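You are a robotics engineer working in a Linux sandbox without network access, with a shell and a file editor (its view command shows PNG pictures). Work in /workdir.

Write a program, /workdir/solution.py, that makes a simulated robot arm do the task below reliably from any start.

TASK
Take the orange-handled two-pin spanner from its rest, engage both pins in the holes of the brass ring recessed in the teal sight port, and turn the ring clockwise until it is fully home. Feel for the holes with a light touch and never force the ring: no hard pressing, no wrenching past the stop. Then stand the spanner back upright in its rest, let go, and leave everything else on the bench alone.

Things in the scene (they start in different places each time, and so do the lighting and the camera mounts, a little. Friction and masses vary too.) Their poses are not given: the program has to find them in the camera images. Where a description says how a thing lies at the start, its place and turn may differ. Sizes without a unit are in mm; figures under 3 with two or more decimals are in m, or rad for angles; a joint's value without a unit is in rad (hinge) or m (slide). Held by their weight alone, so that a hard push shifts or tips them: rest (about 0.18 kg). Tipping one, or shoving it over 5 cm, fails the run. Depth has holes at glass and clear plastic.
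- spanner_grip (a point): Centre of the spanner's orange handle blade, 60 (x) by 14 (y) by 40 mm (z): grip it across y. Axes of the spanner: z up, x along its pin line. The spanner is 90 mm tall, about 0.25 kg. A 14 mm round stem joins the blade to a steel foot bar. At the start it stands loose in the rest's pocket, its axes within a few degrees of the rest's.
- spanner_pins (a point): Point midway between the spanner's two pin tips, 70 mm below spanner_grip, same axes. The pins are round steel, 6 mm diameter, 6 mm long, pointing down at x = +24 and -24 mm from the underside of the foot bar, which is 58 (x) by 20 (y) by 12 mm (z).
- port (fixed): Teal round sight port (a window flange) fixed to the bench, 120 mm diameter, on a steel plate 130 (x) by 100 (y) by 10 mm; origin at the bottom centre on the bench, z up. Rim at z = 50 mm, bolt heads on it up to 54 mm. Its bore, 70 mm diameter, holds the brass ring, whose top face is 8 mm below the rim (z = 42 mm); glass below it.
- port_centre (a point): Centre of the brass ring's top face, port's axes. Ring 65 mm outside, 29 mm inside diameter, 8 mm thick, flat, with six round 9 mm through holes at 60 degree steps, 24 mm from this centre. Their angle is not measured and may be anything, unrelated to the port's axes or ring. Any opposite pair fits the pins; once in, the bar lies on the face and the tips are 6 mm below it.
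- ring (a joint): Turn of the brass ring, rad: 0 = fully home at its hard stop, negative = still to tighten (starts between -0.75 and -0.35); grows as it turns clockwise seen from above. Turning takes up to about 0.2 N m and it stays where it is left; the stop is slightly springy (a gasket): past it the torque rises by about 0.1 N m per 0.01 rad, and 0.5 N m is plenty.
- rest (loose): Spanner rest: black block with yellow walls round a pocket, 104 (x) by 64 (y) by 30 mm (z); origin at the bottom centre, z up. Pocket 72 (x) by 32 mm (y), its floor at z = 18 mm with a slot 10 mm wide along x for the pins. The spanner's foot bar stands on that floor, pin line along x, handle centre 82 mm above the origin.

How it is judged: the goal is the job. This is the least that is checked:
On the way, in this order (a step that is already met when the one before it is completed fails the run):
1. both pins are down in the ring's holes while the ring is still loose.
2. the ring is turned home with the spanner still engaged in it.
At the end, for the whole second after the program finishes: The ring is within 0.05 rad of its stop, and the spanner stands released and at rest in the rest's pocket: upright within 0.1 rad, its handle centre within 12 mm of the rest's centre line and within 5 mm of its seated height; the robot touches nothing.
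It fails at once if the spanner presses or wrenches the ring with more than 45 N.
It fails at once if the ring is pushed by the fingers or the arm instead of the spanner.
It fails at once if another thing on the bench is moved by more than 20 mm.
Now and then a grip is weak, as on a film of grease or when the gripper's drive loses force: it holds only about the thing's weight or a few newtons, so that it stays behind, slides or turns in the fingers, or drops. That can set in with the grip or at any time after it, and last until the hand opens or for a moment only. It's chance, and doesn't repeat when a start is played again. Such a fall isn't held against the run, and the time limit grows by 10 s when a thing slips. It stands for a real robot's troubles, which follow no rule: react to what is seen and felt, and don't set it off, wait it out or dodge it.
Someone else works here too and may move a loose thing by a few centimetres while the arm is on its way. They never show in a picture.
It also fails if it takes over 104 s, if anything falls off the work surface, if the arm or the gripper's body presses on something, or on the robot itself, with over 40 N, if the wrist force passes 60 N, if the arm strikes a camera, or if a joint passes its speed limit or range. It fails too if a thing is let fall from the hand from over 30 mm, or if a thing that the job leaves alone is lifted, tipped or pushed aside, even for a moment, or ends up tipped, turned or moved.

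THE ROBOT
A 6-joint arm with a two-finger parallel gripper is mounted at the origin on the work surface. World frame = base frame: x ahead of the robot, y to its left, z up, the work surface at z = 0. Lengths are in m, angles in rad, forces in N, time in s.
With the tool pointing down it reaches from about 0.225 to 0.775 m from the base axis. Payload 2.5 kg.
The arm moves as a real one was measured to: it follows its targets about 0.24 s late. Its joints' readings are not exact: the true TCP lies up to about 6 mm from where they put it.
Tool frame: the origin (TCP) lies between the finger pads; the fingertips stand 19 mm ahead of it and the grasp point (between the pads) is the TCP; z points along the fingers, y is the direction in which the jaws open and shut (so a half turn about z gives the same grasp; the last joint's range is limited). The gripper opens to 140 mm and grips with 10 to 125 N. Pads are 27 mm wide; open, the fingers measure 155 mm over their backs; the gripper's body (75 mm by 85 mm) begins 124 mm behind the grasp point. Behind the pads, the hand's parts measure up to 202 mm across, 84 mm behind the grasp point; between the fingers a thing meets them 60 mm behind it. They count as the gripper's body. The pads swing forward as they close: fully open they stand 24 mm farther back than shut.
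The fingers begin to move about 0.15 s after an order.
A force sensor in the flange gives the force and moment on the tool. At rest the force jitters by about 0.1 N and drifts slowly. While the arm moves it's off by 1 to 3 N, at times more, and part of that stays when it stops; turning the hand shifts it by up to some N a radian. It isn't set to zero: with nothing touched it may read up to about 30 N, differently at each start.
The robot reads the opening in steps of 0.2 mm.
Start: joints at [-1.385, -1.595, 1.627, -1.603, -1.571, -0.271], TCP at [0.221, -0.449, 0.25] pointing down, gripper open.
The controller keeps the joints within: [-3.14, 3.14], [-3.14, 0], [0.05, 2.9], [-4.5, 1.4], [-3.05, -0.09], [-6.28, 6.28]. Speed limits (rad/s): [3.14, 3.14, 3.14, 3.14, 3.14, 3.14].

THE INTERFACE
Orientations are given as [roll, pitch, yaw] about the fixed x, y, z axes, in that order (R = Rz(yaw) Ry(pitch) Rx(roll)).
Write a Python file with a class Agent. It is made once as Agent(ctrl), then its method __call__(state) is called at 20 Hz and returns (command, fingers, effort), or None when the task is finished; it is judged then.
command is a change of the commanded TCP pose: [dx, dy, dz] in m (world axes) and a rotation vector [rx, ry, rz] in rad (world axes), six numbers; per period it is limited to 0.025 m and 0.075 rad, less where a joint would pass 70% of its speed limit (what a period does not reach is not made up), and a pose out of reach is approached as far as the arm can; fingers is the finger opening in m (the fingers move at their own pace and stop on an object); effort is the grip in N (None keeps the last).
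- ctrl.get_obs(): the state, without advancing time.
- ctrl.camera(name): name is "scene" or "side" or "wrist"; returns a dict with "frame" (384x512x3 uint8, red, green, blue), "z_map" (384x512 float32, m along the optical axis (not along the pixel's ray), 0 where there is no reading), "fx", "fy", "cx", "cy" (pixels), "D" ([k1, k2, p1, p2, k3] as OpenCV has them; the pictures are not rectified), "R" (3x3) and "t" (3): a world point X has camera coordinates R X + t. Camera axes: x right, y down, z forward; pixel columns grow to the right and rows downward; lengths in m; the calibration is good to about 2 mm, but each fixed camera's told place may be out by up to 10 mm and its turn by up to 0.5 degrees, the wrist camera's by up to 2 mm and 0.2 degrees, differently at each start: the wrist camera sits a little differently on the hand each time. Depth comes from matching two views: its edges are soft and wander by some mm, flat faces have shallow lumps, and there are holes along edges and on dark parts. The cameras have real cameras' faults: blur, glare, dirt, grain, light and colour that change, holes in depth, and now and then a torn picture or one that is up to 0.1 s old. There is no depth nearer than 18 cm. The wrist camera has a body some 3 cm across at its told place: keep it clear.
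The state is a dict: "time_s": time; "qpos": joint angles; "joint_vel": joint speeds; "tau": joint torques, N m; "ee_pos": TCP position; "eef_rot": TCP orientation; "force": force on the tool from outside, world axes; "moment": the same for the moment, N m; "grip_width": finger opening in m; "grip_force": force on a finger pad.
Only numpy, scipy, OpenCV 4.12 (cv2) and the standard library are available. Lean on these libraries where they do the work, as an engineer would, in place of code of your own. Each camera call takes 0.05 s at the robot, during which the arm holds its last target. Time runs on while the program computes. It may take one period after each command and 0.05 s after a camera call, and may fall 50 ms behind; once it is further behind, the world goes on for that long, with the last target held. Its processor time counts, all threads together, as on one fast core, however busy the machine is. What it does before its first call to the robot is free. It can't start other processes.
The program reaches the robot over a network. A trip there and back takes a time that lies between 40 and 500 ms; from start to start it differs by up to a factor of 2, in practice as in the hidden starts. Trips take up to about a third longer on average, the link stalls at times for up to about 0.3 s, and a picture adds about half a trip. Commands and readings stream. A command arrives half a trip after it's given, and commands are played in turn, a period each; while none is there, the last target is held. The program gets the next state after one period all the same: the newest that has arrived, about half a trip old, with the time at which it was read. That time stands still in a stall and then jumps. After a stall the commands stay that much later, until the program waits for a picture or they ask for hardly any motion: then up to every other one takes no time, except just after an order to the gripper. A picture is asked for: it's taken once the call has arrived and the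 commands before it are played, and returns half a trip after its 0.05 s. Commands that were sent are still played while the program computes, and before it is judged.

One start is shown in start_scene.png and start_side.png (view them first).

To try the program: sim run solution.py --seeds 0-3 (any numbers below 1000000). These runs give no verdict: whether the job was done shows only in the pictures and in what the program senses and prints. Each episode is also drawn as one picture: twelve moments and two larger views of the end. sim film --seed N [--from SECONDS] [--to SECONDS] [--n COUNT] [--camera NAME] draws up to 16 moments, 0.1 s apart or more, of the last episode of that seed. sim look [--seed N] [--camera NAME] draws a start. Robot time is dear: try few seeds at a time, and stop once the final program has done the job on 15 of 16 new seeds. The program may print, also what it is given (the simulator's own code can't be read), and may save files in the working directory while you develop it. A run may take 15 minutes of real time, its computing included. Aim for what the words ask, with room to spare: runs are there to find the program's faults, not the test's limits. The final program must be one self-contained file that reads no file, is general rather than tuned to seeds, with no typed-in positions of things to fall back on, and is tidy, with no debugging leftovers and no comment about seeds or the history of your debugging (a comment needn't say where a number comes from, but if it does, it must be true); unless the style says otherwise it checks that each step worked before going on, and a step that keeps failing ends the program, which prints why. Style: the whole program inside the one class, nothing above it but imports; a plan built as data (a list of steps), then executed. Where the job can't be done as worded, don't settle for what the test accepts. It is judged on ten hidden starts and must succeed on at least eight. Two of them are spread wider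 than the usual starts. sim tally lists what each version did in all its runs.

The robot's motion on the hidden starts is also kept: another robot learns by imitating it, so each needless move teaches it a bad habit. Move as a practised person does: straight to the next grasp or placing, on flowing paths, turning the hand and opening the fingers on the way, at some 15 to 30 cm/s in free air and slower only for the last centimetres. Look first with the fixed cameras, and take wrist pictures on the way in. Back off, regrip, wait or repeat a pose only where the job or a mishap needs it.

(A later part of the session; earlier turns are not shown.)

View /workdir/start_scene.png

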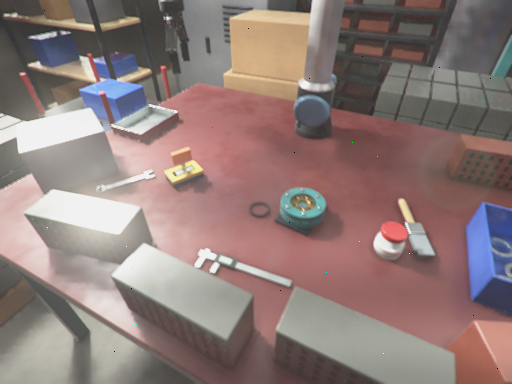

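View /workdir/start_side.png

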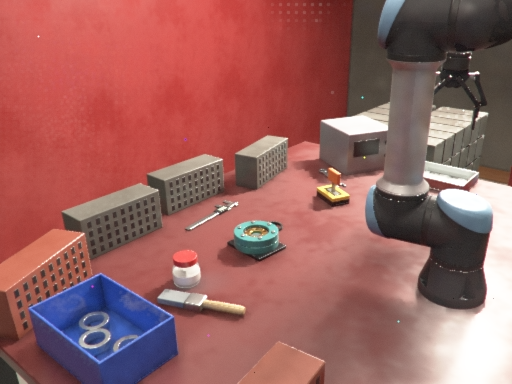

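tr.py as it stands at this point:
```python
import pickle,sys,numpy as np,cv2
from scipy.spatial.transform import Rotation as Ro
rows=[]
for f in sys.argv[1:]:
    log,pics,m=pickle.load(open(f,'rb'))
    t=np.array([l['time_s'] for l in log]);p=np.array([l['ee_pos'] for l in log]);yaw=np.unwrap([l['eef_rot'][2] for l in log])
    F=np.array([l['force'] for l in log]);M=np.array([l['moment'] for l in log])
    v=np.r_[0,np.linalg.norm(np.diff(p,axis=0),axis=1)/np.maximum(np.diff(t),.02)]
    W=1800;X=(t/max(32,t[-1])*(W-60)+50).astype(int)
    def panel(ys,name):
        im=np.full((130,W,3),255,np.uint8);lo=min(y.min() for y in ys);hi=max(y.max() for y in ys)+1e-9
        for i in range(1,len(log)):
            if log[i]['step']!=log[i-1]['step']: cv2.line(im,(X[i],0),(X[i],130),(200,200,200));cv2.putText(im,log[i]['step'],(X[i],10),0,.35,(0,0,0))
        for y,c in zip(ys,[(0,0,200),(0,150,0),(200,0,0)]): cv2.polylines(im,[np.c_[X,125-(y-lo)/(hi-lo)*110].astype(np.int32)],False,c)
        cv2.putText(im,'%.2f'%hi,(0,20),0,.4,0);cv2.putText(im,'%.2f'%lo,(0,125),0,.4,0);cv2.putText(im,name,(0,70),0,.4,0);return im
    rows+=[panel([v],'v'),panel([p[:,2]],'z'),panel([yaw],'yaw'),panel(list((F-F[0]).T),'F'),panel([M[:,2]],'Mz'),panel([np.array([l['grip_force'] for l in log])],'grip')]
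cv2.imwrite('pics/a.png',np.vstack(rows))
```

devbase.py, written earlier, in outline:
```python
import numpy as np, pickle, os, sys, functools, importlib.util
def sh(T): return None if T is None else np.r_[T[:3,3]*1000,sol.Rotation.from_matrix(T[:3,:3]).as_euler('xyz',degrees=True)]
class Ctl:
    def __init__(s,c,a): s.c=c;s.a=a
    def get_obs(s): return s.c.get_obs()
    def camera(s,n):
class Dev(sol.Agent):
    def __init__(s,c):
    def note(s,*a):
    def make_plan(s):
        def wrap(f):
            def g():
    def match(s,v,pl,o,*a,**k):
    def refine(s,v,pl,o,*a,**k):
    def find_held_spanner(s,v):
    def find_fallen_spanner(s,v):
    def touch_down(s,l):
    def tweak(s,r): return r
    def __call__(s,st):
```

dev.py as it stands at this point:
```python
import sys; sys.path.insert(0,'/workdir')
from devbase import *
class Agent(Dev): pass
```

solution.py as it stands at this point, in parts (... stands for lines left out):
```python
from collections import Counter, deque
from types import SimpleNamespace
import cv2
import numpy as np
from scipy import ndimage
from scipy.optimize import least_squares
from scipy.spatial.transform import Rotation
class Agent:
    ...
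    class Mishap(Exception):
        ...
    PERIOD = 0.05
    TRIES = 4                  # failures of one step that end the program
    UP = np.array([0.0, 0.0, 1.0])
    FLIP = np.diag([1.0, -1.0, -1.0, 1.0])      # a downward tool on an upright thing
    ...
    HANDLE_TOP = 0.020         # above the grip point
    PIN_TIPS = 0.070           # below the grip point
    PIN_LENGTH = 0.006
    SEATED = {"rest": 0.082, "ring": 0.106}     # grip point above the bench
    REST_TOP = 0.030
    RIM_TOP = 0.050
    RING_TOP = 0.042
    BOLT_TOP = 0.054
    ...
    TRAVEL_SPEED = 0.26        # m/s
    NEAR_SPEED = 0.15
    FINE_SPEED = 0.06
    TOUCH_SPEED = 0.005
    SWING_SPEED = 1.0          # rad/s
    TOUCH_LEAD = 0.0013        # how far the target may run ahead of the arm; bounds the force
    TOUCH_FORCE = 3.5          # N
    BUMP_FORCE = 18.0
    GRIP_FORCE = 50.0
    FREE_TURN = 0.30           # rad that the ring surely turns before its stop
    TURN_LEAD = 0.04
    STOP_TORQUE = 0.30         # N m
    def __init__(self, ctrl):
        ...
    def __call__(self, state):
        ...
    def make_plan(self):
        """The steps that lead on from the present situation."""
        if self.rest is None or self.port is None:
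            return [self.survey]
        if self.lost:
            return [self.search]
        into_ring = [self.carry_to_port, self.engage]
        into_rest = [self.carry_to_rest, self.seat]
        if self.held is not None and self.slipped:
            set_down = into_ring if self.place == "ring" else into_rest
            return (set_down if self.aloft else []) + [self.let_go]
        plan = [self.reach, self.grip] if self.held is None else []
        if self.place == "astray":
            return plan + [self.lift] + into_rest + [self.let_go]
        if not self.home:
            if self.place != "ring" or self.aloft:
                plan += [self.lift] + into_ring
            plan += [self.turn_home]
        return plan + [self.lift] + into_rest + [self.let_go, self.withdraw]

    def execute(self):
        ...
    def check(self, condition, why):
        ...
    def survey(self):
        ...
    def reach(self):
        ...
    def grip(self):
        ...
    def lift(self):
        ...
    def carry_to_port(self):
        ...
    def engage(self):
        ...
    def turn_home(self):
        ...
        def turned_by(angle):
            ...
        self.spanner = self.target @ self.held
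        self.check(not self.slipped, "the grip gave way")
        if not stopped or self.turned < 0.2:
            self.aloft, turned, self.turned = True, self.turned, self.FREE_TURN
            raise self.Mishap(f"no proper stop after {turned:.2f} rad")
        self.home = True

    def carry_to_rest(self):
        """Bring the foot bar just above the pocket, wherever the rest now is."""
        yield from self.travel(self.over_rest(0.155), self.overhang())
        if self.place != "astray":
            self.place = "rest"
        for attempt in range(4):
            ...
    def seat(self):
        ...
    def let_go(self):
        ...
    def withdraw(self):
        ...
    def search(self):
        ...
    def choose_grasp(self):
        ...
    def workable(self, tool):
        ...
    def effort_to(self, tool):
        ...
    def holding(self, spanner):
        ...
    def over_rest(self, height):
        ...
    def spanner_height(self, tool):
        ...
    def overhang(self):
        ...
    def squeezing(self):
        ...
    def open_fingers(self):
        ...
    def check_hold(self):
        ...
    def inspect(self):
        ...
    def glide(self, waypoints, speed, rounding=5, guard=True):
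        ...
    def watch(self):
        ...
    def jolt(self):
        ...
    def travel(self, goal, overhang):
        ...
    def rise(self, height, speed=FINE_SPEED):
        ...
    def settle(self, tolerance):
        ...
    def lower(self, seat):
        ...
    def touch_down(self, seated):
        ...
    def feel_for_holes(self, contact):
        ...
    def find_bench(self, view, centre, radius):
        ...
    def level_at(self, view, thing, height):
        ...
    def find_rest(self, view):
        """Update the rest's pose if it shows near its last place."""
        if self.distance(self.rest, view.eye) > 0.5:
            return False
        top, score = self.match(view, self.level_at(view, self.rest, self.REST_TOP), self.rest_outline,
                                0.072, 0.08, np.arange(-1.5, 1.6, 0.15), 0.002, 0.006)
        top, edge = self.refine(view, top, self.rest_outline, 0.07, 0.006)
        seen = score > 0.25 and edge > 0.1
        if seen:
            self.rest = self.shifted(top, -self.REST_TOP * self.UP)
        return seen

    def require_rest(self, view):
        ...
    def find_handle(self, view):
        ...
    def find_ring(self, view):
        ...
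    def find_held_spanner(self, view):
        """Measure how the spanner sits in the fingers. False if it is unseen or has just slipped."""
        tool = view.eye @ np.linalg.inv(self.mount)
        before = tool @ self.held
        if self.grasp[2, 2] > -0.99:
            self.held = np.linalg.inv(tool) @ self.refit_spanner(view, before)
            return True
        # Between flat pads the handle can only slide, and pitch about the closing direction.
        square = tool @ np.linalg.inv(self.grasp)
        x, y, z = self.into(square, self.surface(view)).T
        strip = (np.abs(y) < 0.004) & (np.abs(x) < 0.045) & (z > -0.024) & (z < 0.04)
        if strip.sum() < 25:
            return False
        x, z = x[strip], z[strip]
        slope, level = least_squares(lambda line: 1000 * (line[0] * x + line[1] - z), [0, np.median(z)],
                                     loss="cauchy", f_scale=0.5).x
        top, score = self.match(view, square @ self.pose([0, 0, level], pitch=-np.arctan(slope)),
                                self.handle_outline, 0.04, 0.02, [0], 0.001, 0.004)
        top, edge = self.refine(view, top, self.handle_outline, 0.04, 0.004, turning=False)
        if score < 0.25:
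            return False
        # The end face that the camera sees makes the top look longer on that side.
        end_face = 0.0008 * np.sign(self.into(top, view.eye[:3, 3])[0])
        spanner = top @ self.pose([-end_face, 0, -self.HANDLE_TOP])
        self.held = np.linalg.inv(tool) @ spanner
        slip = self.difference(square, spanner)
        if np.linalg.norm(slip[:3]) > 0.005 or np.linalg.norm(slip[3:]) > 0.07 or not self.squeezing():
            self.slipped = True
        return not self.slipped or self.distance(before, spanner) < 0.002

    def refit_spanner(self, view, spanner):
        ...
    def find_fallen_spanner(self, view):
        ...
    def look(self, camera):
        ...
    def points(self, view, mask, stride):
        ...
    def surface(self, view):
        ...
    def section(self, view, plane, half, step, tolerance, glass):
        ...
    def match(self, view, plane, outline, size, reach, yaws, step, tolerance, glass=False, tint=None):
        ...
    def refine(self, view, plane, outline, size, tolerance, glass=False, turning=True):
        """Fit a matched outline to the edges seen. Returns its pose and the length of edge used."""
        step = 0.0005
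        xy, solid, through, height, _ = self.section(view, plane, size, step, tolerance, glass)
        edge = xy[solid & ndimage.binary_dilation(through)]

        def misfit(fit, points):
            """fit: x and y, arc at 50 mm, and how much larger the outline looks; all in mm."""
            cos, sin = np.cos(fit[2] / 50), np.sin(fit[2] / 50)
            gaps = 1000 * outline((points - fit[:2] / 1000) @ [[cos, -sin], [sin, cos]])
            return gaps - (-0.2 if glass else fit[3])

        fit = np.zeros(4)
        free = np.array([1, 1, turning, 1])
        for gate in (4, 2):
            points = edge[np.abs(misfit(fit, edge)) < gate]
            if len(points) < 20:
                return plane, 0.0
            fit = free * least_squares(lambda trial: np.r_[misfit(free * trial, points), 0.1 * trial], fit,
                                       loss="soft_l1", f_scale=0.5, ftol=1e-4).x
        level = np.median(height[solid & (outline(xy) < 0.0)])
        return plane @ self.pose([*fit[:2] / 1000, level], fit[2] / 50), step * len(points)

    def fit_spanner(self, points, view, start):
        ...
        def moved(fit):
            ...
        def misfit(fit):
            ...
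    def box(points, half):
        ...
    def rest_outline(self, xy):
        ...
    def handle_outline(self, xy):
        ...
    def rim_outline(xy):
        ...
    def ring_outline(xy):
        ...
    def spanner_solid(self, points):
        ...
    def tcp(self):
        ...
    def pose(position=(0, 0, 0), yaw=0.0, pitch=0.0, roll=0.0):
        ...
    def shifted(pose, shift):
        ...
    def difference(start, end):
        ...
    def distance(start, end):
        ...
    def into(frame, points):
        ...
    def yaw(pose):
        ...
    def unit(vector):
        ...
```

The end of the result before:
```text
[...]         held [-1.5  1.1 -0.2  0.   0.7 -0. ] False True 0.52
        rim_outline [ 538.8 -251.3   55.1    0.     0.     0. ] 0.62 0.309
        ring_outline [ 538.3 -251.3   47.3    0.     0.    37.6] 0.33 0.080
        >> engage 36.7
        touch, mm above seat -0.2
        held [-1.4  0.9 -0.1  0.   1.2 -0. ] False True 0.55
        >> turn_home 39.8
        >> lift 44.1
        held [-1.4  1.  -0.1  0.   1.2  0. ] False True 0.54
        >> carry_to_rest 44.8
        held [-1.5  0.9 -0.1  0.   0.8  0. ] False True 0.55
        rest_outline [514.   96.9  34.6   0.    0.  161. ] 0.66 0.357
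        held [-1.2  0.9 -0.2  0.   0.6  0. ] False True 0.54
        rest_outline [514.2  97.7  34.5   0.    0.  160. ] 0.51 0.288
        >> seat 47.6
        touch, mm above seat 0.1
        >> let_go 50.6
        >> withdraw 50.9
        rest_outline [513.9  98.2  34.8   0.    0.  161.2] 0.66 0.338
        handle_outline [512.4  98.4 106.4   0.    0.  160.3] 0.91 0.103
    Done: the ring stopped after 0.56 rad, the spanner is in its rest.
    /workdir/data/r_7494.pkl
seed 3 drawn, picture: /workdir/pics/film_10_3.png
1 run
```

```bash
cd /workdir; sim film --seed 3 --from 7 --to 32 --n 16 --camera side; python3 tr.py data/r_6263.pkl data/r_7494.pkl; ls -t pics | head -3
```

View /workdir/pics/a.png

```text
picture: /workdir/pics/part_0_3.png
a.png
part_0_3.png
film_10_3.png
```

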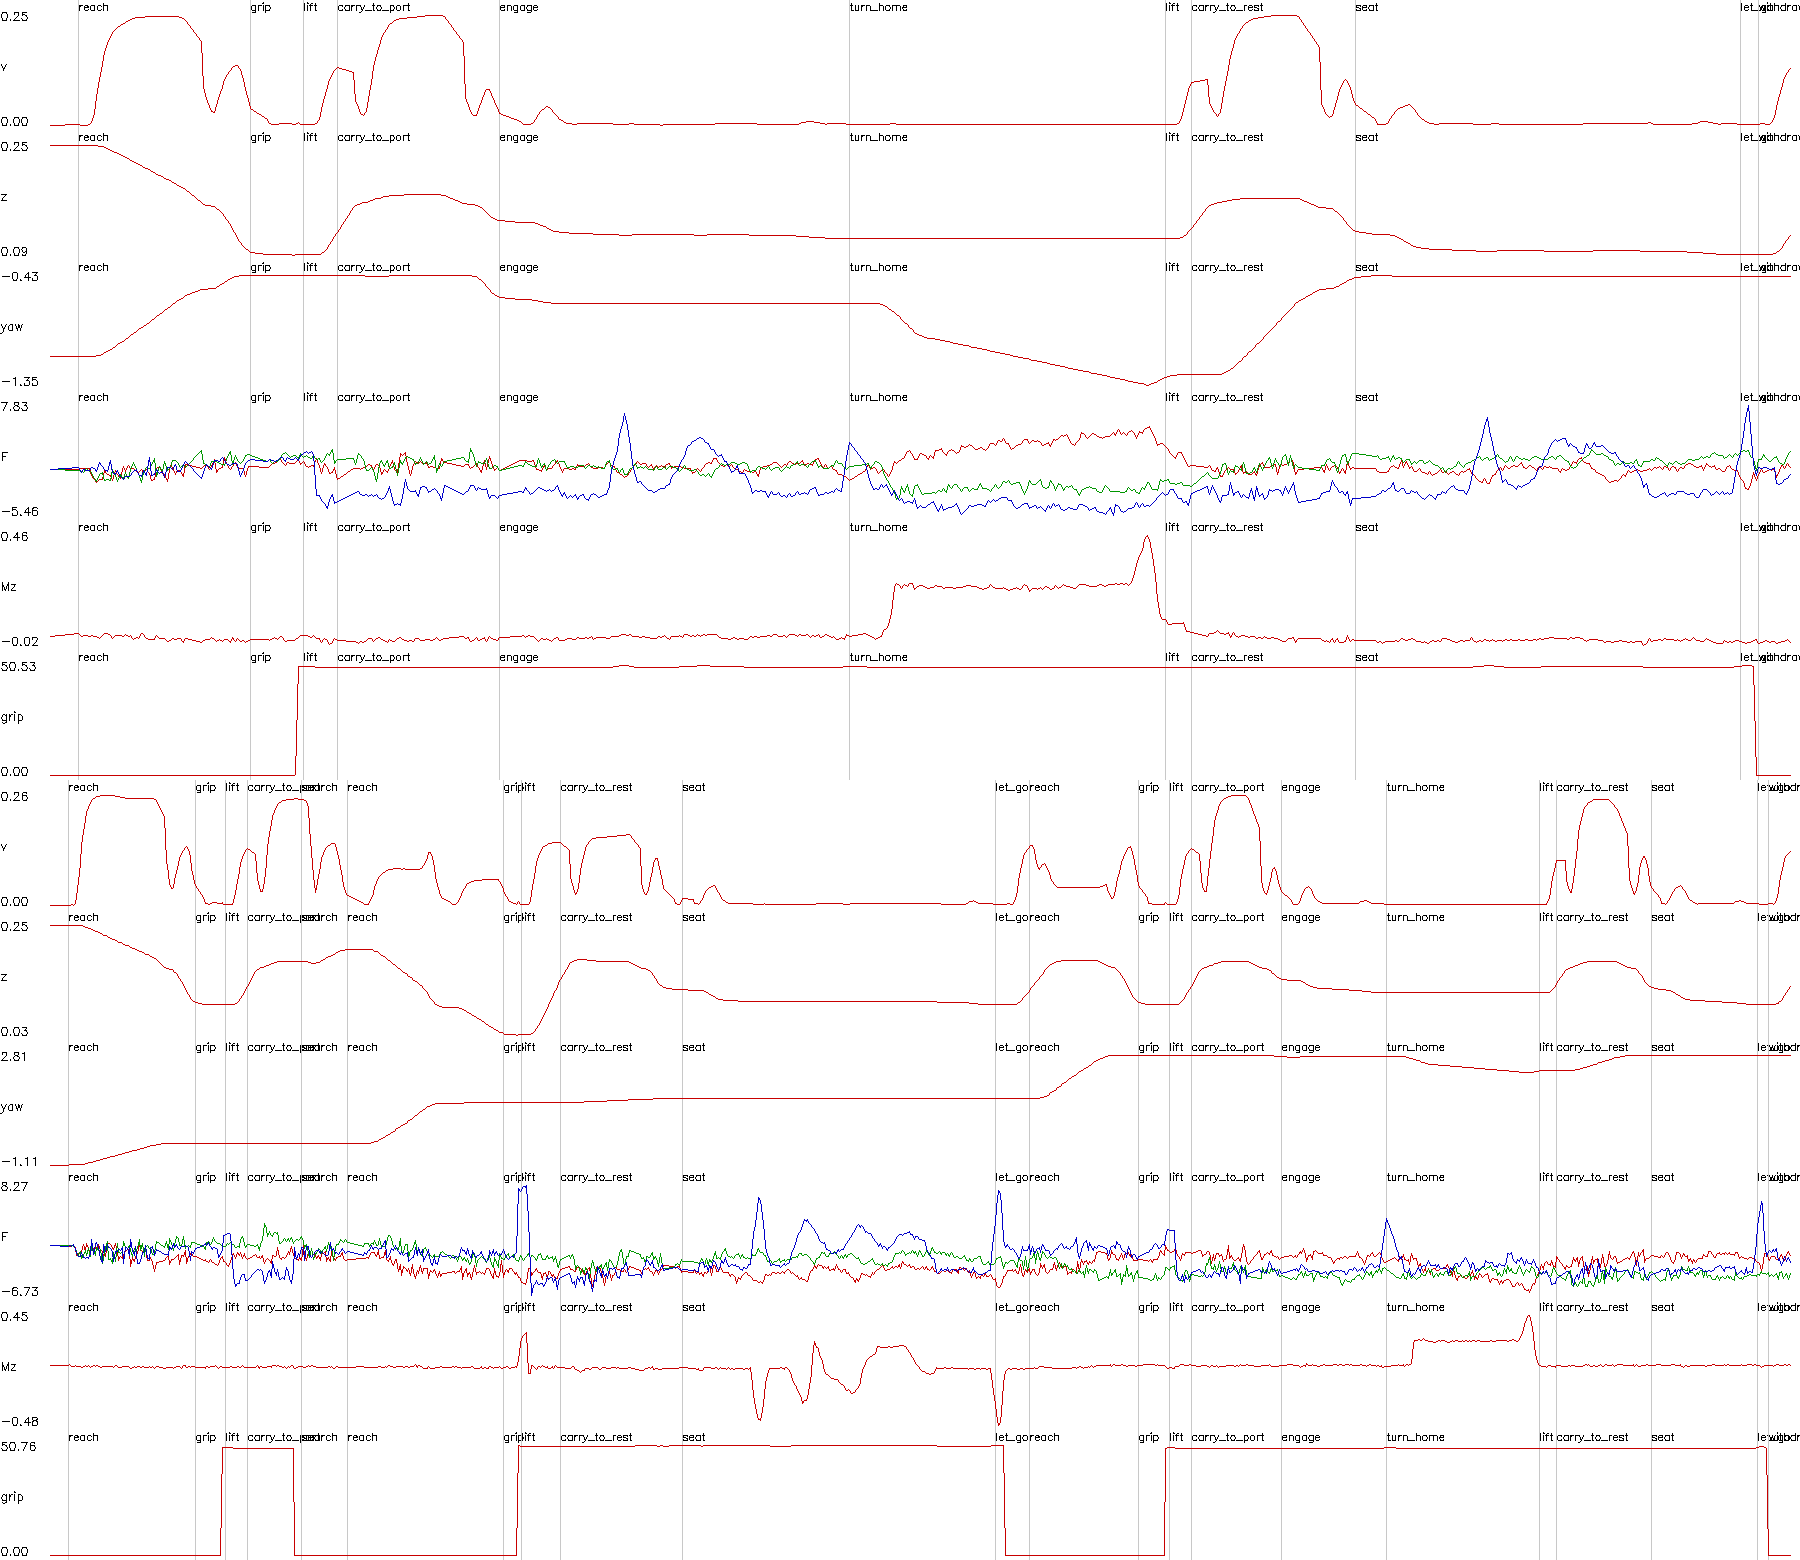

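View /workdir/pics/part_0_3.png

```bash
cd /workdir; cat > edit.py <<'E'
s=open('solution.py').read()
def rep(a,b):
    global s
    assert s.count(a)>=1,a
    s=s.replace(a,b,1)
def method(name,new):
    global s
    i=s.index('    def %s('%name);j=min(x for x in(s.find('\n    def ',i+5),s.find('\n    # ---',i),s.find('\n    @static',i)) if x>0)
    s=s[:i]+new.strip('\n')+'\n'+s[j:]
def save(): open('solution.py','w').write(s)
E
python3 - <<'E'
from edit import *
rep('''        # The end face that the camera sees makes the top look longer on that side.
        end_face = 0.0008 * np.sign(self.into(top, view.eye[:3, 3])[0])
        spanner = top @ self.pose([-end_face, 0, -self.HANDLE_TOP])
''','''        spanner = top @ self.pose([0, 0, -self.HANDLE_TOP])
''')
rep('''        edge = xy[solid & ndimage.binary_dilation(through)]
''','''        edge = xy[solid & ndimage.binary_dilation(through)]
        if not glass:
            # Walls that face the camera pass for the top as far down as the tolerance.
            eye = self.into(plane, view.eye[:3, 3])
            edge += (edge - eye[:2]) * tolerance / 2 / eye[2]
''')
rep("self.rest_outline, 0.07, 0.006)","self.rest_outline, 0.07, 0.004)")
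save()
E
cat > t2.py <<'E'
from devbase import *
a=sol.Agent(None)
log,pics,m=pickle.load(open('data/r_7494.pkl','rb'))
class C:
    def camera(s,n): return s.c
    def get_obs(s): return {}
a.ctrl=C()
for c in pics:
    if c['step'] in('carry_to_rest','withdraw','grip') :
        a.ctrl.c=c;v=a.look('w');a.rest=a.pose([.513,.1,0],2.8);print(c['step'],a.find_rest(v),sh(a.rest),sh(c['cmd']))
E
python3 t2.py
```

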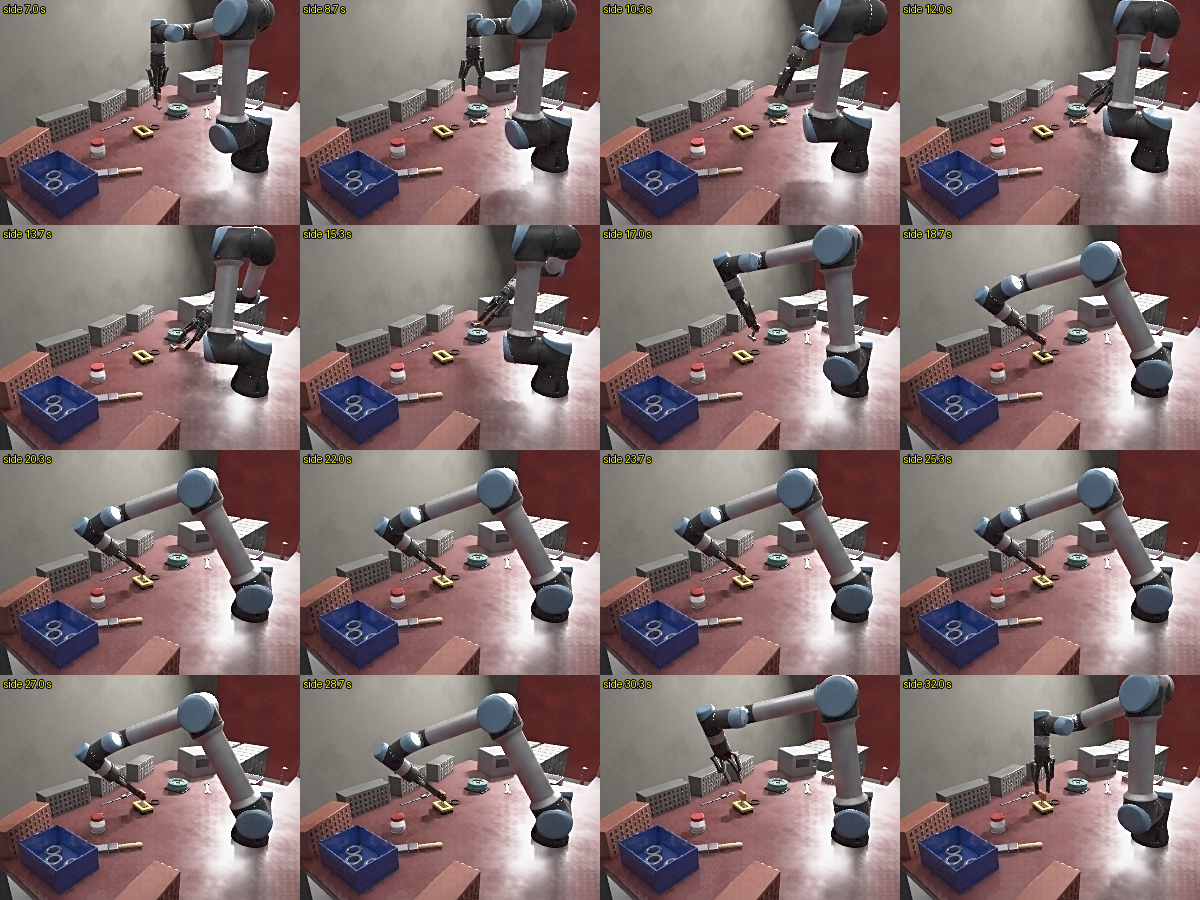

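```text
grip True [514.4 100.5   4.8   0.    0.  161.6] [511.2  99.7  87.4 180.    0.  -20.2]
carry_to_rest True [513.1 101.6   5.1   0.    0.  161.2] [ 518.6  112.4  160.2 -178.5   45.3   70.5]
carry_to_rest True [514.2 104.2   4.7   0.    0.  161.3] [ 520.   118.1  118.1 -178.4   46.1   72.5]
carry_to_rest True [514.1 104.    4.8   0.    0.  161.2] [ 521.3  123.9  117.5 -178.6   46.2   72.8]
grip True [514.2  98.2   4.7   0.    0.  161.4] [513.3 101.3  87.7 180.    0.  159.7]
carry_to_rest True [514.3  97.    4.6   0.    0.  160.9] [514.8 107.4 160.9 180.   -1.2 160.9]
carry_to_rest True [514.3  97.7   4.5   0.    0.  160.3] [ 512.9   98.2  117.7 -180.    -0.8  161. ]
withdraw True [514.1  97.9   4.8   0.    0.  161.1] [ 513.4   99.   163.4 -180.    -0.6  160. ]
```

```bash
cd /workdir; sim run dev.py --seeds 4-11 > o.txt; grep -v '>>\|drawn' o.txt | cut -c1-130
```

```text
seed 4: ran (24.05 s, 0.18 s of it while the program computed)
  peaks (forces smoothed over 0.04 s; joint_speed as a share of its limit): {'wrist_N': 6.59, 'joint_speed': 0.29}
  printed:
        rest_outline [ 652.1 -184.    34.4    0.    -0.2  160.4] 0.46
        rim_outline [588.2 107.9  55.    0.1   0.2  -0. ] 0.64
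        handle_outline [ 655.5 -186.2  104.     0.     0.   162.5] 0.85 0.105
        handle_outline [ 656.5 -186.1  104.4    0.     0.   163. ] 0.91 0.109
        held [-0.3 -1.4 -0.1  0.   0.2 -0. ] False True 0.54
        held [-0.  -1.3 -0.  -0.   0.  -0. ] False True 0.54
        rim_outline [587.7 110.4  52.3   0.    0.   -0. ] 0.38 0.192
        ring_outline [587.8 111.   44.2   0.    0.   18.4] 0.39 0.070
        held [ 0.5 -1.3 -0.   0.   0.3 -0. ] False True 0.56
        rim_outline [587.2 111.4  52.5   0.    0.   -0. ] 0.61 0.326
        ring_outline [587.8 111.3  44.6   0.    0.   16.9] 0.29 0.075
        touch, mm above seat -0.5
        held [ 0.  -1.  -0.  -0.   0.1 -0. ] False True 0.56
        held [-0.1 -1.  -0.   0.   0.3  0. ] False True 0.56
        held [-0.2 -1.2 -0.   0.   0.  -0. ] False True 0.56
        rest_outline [ 655.8 -186.7   32.8    0.     0.   163.4] 0.74 0.443
        held [-0.2 -0.9 -0.1 -0.   0.3 -0. ] False True 0.56
        rest_outline [ 655.4 -186.8   32.9    0.     0.   162.7] 0.55 0.286
        touch, mm above seat -0.3
        rest_outline [ 655.8 -186.8   32.7    0.     0.   162.7] 0.65 0.358
        handle_outline [ 654.9 -186.5  104.4    0.     0.   163. ] 0.87 0.091
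    Done: the ring stopped after 0.45 rad, the spanner is in its rest.
    /workdir/data/r_9924.pkl
seed 5: ran (36.78 s, 1.3 s of it while the program computed)
  peaks (forces smoothed over 0.04 s; joint_speed as a share of its limit): {'wrist_N': 7.86, 'joint_speed': 0.35}
  printed:
        rest_outline [540.1 280.1  34.2   0.3  -0.1 149. ] 0.46
        rim_outline [ 560.2 -247.8   56.    -0.2    0.2    0. ] 0.44
        handle_outline [536.2 282.2 104.1   0.    0.  157.6] 0.41 0.033
        rest_outline [535.2 284.7  32.1   0.    0.  154.7] 0.56 0.309
    3.9 s, reach: the handle is not standing where it should
        rest_outline [535.7 285.6  32.4   0.    0.  154.5] 0.75 0.402
        fallen [528.  291.2  97.4 -91.2   0.8  61.3]
    10.0 s, grip: poor grip: 11 mm wide, 51 N
        rest_outline [535.7 285.8  32.5   0.    0.  154.5] 0.75 0.441
        fallen [537.4 287.2  84.5  -2.1   0.8 157.7]
        handle_outline [538.2 284.8 104.1   0.    0.  153.5] 0.81 0.093
        handle_outline [538.2 284.3 104.3   0.    0.  154.5] 0.87 0.099
        held [-0.5 -0.8  0.1 -0.  -0.  -0. ] False True 0.57
        held [-0.2 -0.9  0.   0.   0.1  0. ] False True 0.55
        rim_outline [ 553.  -249.5   52.8    0.     0.    -0. ] 0.63 0.324
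        ring_outline [ 553.2 -250.7   44.5    0.     0.    43.3] 0.78 0.222
        held [ 0.4 -0.9  0.1  0.  -0.1 -0. ] False True 0.55
        rim_outline [ 551.4 -249.7   52.7    0.     0.    -0. ] 0.59 0.341
        ring_outline [ 552.3 -250.3   44.8    0.     0.    42.7] 0.28 0.071
        touch, mm above seat -0.3
        held [ 0.5 -0.8  0.1  0.  -0.4 -0. ] False True 0.56
        held [-0.2 -0.6  0.  -0.   0.2 -0. ] False True 0.54
        held [ 0.2 -1.   0.1  0.   0.   0. ] False True 0.56
        rest_outline [534.8 284.4  32.4   0.    0.  154.9] 0.40 0.207
        held [-0.  -0.7  0.1  0.   0.1 -0. ] False True 0.57
        rest_outline [535.2 285.4  32.6   0.    0.  154.6] 0.51 0.284
        touch, mm above seat -0.1
        rest_outline [535.  285.3  32.3   0.    0.  155.1] 0.65 0.372
        handle_outline [534.6 284.8 104.2   0.    0.  155.1] 0.86 0.098
    Done: the ring stopped after 0.51 rad, the spanner is in its rest.
    /workdir/data/r_9925.pkl
seed 6: ran (30.47 s, 0.33 s of it while the program computed)
  peaks (forces smoothed over 0.04 s; joint_speed as a share of its limit): {'wrist_N': 8.24, 'joint_speed': 0.29}
  printed:
        rest_outline [567.9 224.   31.3  -0.   -0.2  22.9] 0.56
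        rim_outline [ 527.8 -188.    50.8    0.    -0.2    0. ] 0.57
        handle_outline [556.4 225.  107.1   0.    0.   28.4] 0.79 0.092
        handle_outline [557.  225.9 107.1   0.    0.   27.3] 0.92 0.118
        held [ 0.3  0.8 -0.1  0.  -0.   0. ] False True 0.58
        held [ 0.2  0.7 -0.   0.   0.1 -0. ] False True 0.58
        rim_outline [ 517.  -190.4   55.9    0.     0.     0. ] 0.48 0.251
        ring_outline [ 517.9 -191.    47.6    0.     0.     2.5] 0.65 0.195
        held [ 0.3  0.8 -0.  -0.  -0.2 -0. ] False True 0.56
        rim_outline [ 516.8 -192.6   55.3    0.     0.    -0. ] 0.63 0.349
        ring_outline [ 517.  -192.4   47.6    0.     0.     4.1] 0.28 0.068
        touch, mm above seat -0.4
        held [ 0.1  0.5 -0.  -0.   0.  -0. ] False True 0.58
        held [-0.3  0.9 -0.   0.  -0.1 -0. ] False True 0.58
        held [ 0.2  1.  -0.   0.  -0.1  0. ] False True 0.59
        rest_outline [558.  224.1  35.4   0.    0.   27.4] 0.62 0.344
        held [ 0.   0.8 -0.1  0.  -0.3 -0. ] False True 0.59
        rest_outline [558.6 225.1  35.7   0.    0.   26.7] 0.55 0.301
        touch, mm above seat -0.4
        rest_outline [558.9 224.6  35.4   0.    0.   28.4] 0.63 0.355
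        handle_outline [558.7 225.3 107.2   0.    0.   26.9] 0.91 0.101
    Done: the ring stopped after 0.83 rad, the spanner is in its rest.
    /workdir/data/r_9930.pkl
seed 7: ran (29.09 s, 0.23 s of it while the program computed)
  peaks (forces smoothed over 0.04 s; joint_speed as a share of its limit): {'wrist_N': 12.94, 'joint_speed': 0.3}
  printed:
        rest_outline [ 476.1 -204.1   30.5   -0.1   -0.3  171.9] 0.43
        rim_outline [440.2 291.9  51.9   0.1   0.3   0. ] 0.71
        handle_outline [ 478.6 -212.7  105.3    0.     0.   173. ] 0.85 0.115
        handle_outline [ 480.7 -212.1  105.5    0.     0.   172.9] 0.88 0.102
        held [-0.3 -1.5  0.1  0.  -0.5  0. ] False True 0.55
        held [ 0.1 -1.7  0.1 -0.  -0.1  0. ] False True 0.53
        rim_outline [439.6 288.8  53.9   0.    0.    0. ] 0.47 0.236
        ring_outline [440.3 290.2  45.9   0.    0.   29.4] 0.32 0.092
        held [-0.3 -1.4  0.  -0.  -0.4  0. ] False True 0.53
        rim_outline [438.6 289.6  54.1   0.    0.   -0. ] 0.61 0.320
        ring_outline [439.5 290.   46.2   0.    0.   30. ] 0.28 0.075
        touch, mm above seat -0.5
        held [ 0.  -1.7 -0.  -0.  -0.5  0. ] False True 0.56
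        held [-0.1 -1.6  0.1 -0.  -0.3  0. ] False True 0.54
        held [-0.5 -1.2  0.1  0.  -0.3 -0. ] False True 0.55
        rest_outline [ 483.4 -213.4   34.1    0.     0.   172.4] 0.81 0.479
        held [ 0.3 -1.6 -0.  -0.  -0.2  0. ] False True 0.57
        rest_outline [ 482.1 -213.3   34.     0.     0.   172.4] 0.54 0.298
        touch, mm above seat -0.4
        rest_outline [ 482.1 -213.7   33.9    0.     0.   173.1] 0.68 0.347
        handle_outline [ 482.4 -212.8  105.5    0.     0.   173. ] 0.92 0.098
    Done: the ring stopped after 0.65 rad, the spanner is in its rest.
    /workdir/data/r_9928.pkl
seed 8: ran (19.52 s, 0.9 s of it while the program computed)
  peaks (forces smoothed over 0.04 s; joint_speed as a share of its limit): {'wrist_N': 4.09, 'joint_speed': 0.17}
  printed:
        rest_outline [ 583.9 -131.8   26.9    0.3    0.3  171.9] 0.48
        rim_outline [419.8 336.3  43.3  -0.3  -0.3   0. ] 0.64
        handle_outline [ 573.8 -133.2  106.1    0.     0.   171.9] 0.85 0.105
        handle_outline [ 575.9 -132.6  106.1    0.     0.   171.5] 0.85 0.104
        held [ 0.5 -1.6  0.1  0.  -0.3 -0. ] False True 0.55
        held [ 0.4 -1.7  0.  -0.  -0.1 -0. ] False True 0.55
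        rim_outline [404.6 340.1  54.3   0.    0.   -0. ] 0.33 0.168
        ring_outline [405.5 339.2  46.2   0.    0.   24. ] 0.31 0.032
        held [-0.  -1.5  0.  -0.  -0.2 -0. ] False True 0.55
        rim_outline [404.5 342.1  54.6   0.    0.   -0. ] 0.44 0.233
        ring_outline [406.2 343.   46.6   0.    0.   17.4] 0.10 0.013
        held [ 0.3 -1.5  0.   0.  -0.   0. ] False True 0.55
        rim_outline [404.7 342.3  54.5   0.    0.    0. ] 0.44 0.246
        ring_outline [404.9 342.7  46.6   0.    0.   19.5] 0.10 0.017
        held [ 0.3 -1.8 -0.  -0.   0.1  0. ] False True 0.56
        rim_outline [404.9 342.4  54.6   0.    0.    0. ] 0.45 0.229
        ring_outline [404.1 342.2  46.5   0.    0.   21.2] 0.13 0.022
    9.6 s, carry_to_port: the ring's holes cannot be made out
        held [ 0.3 -1.6  0.  -0.  -0.1 -0. ] False True 0.55
        held [ 0.3 -1.5 -0.  -0.  -0.  -0. ] False True 0.55
        rim_outline [404.5 342.2  54.5   0.    0.    0. ] 0.48 0.249
        ring_outline [404.6 341.5  46.6   0.    0.   24. ] 0.12 0.033
        held [ 0.1 -1.7 -0.  -0.  -0.3 -0. ] False True 0.56
        rim_outline [404.4 341.9  54.6   0.    0.   -0. ] 0.45 0.236
        ring_outline [404.7 342.2  46.4   0.    0.   20.2] 0.13 0.028
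        held [ 0.4 -1.2  0.  -0.  -0.1 -0. ] False True 0.54
        rim_outline [404.7 342.1  54.6   0.    0.    0. ] 0.43 0.226
        ring_outline [404.6 342.4  46.5   0.    0.   20. ] 0.13 0.022
        held [ 0.3 -1.5  0.  -0.  -0.3 -0. ] False True 0.56
        rim_outline [404.6 342.1  54.6   0.    0.    0. ] 0.44 0.241
        ring_outline [404.7 342.6  46.6   0.    0.   19.3] 0.13 0.026
    12.5 s, carry_to_port: the ring's holes cannot be made out
        held [ 0.1 -1.5  0.   0.   0.1 -0. ] False True 0.55
        held [ 0.3 -1.6 -0.   0.  -0.2 -0. ] False True 0.55
        rim_outline [404.8 342.3  54.5   0.    0.    0. ] 0.45 0.243
        ring_outline [404.3 341.8  46.5   0.    0.   24. ] 0.13 0.034
        held [ 0.2 -1.7  0.  -0.  -0.3 -0. ] False True 0.54
        rim_outline [404.9 342.2  54.5   0.    0.    0. ] 0.46 0.239
        ring_outline [404.3 341.7  46.5   0.    0.   23. ] 0.15 0.036
        held [ 0.3 -1.5 -0.   0.  -0.1 -0. ] False True 0.54
        rim_outline [405.  342.2  54.5   0.    0.    0. ] 0.45 0.218
        ring_outline [404.7 342.2  46.5   0.    0.   21.2] 0.14 0.030
        held [ 0.2 -1.6  0.  -0.  -0.2 -0. ] False True 0.56
        rim_outline [404.8 342.5  54.6   0.    0.    0. ] 0.44 0.230
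        ring_outline [404.6 342.3  46.6   0.    0.   20.4] 0.14 0.024
    15.3 s, carry_to_port: the ring's holes cannot be made out
        held [ 0.3 -1.5  0.   0.  -0.3 -0. ] False True 0.55
        held [ 0.6 -1.5  0.1 -0.  -0.4 -0. ] False True 0.54
        rim_outline [404.9 342.1  54.5   0.    0.    0. ] 0.47 0.253
        ring_outline [404.7 341.7  46.4   0.    0.   22.9] 0.12 0.035
        held [ 0.1 -1.6  0.  -0.  -0.5 -0. ] False True 0.54
        rim_outline [405.  342.1  54.5   0.    0.    0. ] 0.44 0.238
        ring_outline [404.6 342.3  46.6   0.    0.   20.6] 0.15 0.026
        held [ 0.6 -1.6  0.   0.  -0.2 -0. ] False True 0.56
        rim_outline [404.8 342.2  54.5   0.    0.    0. ] 0.44 0.217
        ring_outline [404.5 342.6  46.5   0.    0.   20.6] 0.13 0.027
        held [ 0.1 -1.5  0.1  0.  -0.3 -0. ] False True 0.54
        rim_outline [405.  342.1  54.5   0.    0.    0. ] 0.43 0.233
        ring_outline [404.2 342.4  46.6   0.    0.   20.5] 0.13 0.022
    18.1 s, carry_to_port: the ring's holes cannot be made out
    Giving up: carry_to_port failed 4 times.
    /workdir/data/r_12260.pkl
seed 9: ran (23.52 s, 0.53 s of it while the program computed)
  peaks (forces smoothed over 0.04 s; joint_speed as a share of its limit): {'wrist_N': 9.9, 'joint_speed': 0.29}
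  printed:
        rest_outline [475.9  67.8  28.1   0.2  -0.3  22.9] 0.57
        rim_outline [ 475.8 -188.3   46.5    0.3   -0.2    0. ] 0.64
        handle_outline [478.4  62.4 104.    0.    0.   22.7] 0.91 0.113
        handle_outline [479.2  63.4 104.6   0.    0.   21.2] 0.94 0.094
        held [-0.2  0.3 -0.1  0.  -0.3  0. ] False True 0.57
        held [-0.2  0.2 -0.1 -0.  -0.5  0. ] False True 0.55
        rim_outline [ 476.5 -194.3   52.9    0.     0.    -0. ] 0.62 0.328
        ring_outline [ 477.4 -194.7   44.7    0.     0.    -0.1] 0.75 0.216
        held [ 0.1  0.1 -0.1 -0.  -0.3 -0. ] False True 0.55
        rim_outline [ 476.2 -195.6   52.8    0.     0.    -0. ] 0.64 0.351
        ring_outline [ 476.6 -195.6   44.9    0.     0.    -0.1] 0.30 0.072
        touch, mm above seat 0.1
        held [ 0.2  0.3 -0.1 -0.  -0.3  0. ] False True 0.57
        held [-0.1  0.2 -0.1  0.  -0.3 -0. ] False True 0.56
        held [ 0.2  0.2 -0.1 -0.  -0.4  0. ] False True 0.55
        rest_outline [479.2  62.6  32.1   0.    0.   25. ] 0.55 0.332
        held [ 0.2  0.4 -0.   0.  -0.4 -0. ] False True 0.59
        rest_outline [479.6  63.2  32.6   0.    0.   24.7] 0.55 0.301
        touch, mm above seat 0.3
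        rest_outline [479.7  63.1  32.3   0.    0.   24.9] 0.69 0.382
        handle_outline [479.   63.  104.5   0.    0.   24. ] 0.93 0.091
    Done: the ring stopped after 0.46 rad, the spanner is in its rest.
    /workdir/data/r_12619.pkl
seed 10: ran (25.07 s, 0.24 s of it while the program computed)
  peaks (forces smoothed over 0.04 s; joint_speed as a share of its limit): {'wrist_N': 9.28, 'joint_speed': 0.24}
  printed:
        rest_outline [ 459.9 -288.1   29.1    0.1   -0.3   22.9] 0.45
        rim_outline [571.8 187.8  51.    0.2  -0.3   0. ] 0.66
        handle_outline [ 454.9 -296.9  104.6    0.     0.    21.7] 0.90 0.114
        handle_outline [ 455.1 -297.1  104.5    0.     0.    20.6] 0.86 0.102
        held [-0.4  2.   0.   0.   0.7  0. ] False True 0.55
        held [-0.7  2.1  0.1  0.   0.9  0. ] False True 0.54
        rim_outline [564.2 181.5  53.4   0.    0.    0. ] 0.71 0.371
        ring_outline [564.9 182.4  45.3   0.    0.   22. ] 0.75 0.211
        held [-0.3  2.2  0.1  0.   0.7 -0. ] False True 0.55
        rim_outline [564.6 183.1  53.5   0.    0.    0. ] 0.62 0.323
        ring_outline [565.1 182.6  45.7   0.    0.   22.1] 0.28 0.078
        touch, mm above seat -0.6
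        held [-0.6  2.3  0.1 -0.   0.9 -0. ] False True 0.53
        held [-0.1  2.2 -0.   0.   0.5  0. ] False True 0.55
        held [-0.4  2.1  0.   0.   0.5  0. ] False True 0.54
        rest_outline [ 451.1 -295.5   33.3    0.     0.    21.9] 0.47 0.252
        held [-0.3  2.3  0.1 -0.   0.7  0. ] False True 0.55
        rest_outline [ 450.7 -295.8   32.9    0.     0.    21.3] 0.53 0.290
        touch, mm above seat -0.1
        rest_outline [ 450.9 -295.8   32.9    0.     0.    21.8] 0.66 0.357
        handle_outline [ 450.7 -294.3  104.6    0.     0.    21.9] 0.84 0.124
    Done: the ring stopped after 0.54 rad, the spanner is in its rest.
    /workdir/data/r_12675.pkl
seed 11: ran (28.29 s, 0.3 s of it while the program computed)
  peaks (forces smoothed over 0.04 s; joint_speed as a share of its limit): {'wrist_N': 8.32, 'joint_speed': 0.25}
  printed:
        rest_outline [ 476.1 -212.    31.2    0.1   -0.2  160.4] 0.50
        rim_outline [416.2 264.1  50.9  -0.1   0.2   0. ] 0.64
        handle_outline [ 472.3 -212.6  104.6    0.     0.   161.3] 0.79 0.069
        handle_outline [ 474.1 -212.4  104.8    0.     0.   161.2] 0.85 0.104
        held [-0.2 -0.3 -0.1 -0.   0.2 -0. ] False True 0.55
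        held [ 0.3 -0.4 -0.1 -0.   0.1 -0. ] False True 0.56
        rim_outline [413.9 271.9  53.2   0.    0.    0. ] 0.40 0.199
        ring_outline [413.8 273.6  45.3   0.    0.   59.8] 0.38 0.066
        held [ 0.4 -0.3 -0.1  0.   0.3  0. ] False True 0.56
        rim_outline [413.7 274.1  53.6   0.    0.    0. ] 0.64 0.337
        ring_outline [414.6 273.5  45.5   0.    0.   57.7] 0.31 0.080
        touch, mm above seat -0.8
        held [-0.4 -0.6 -0.1  0.   0.4  0. ] False True 0.56
        held [-0.2 -0.2 -0.  -0.   0.2 -0. ] False True 0.54
        held [-0.2 -0.4 -0.1 -0.   0.2 -0. ] False True 0.56
        rest_outline [ 473.6 -211.6   33.8    0.     0.   159.3] 0.81 0.432
        held [-0.  -0.1 -0.1  0.   0.2 -0. ] False True 0.55
        rest_outline [ 473.1 -211.1   33.6    0.     0.   159.4] 0.55 0.301
        touch, mm above seat -0.6
        rest_outline [ 473.2 -211.3   33.4    0.     0.   159.5] 0.66 0.337
        handle_outline [ 473.1 -210.8  104.9    0.     0.   159.6] 0.84 0.106
    Done: the ring stopped after 0.79 rad, the spanner is in its rest.
    /workdir/data/r_13410.pkl
8 run
```

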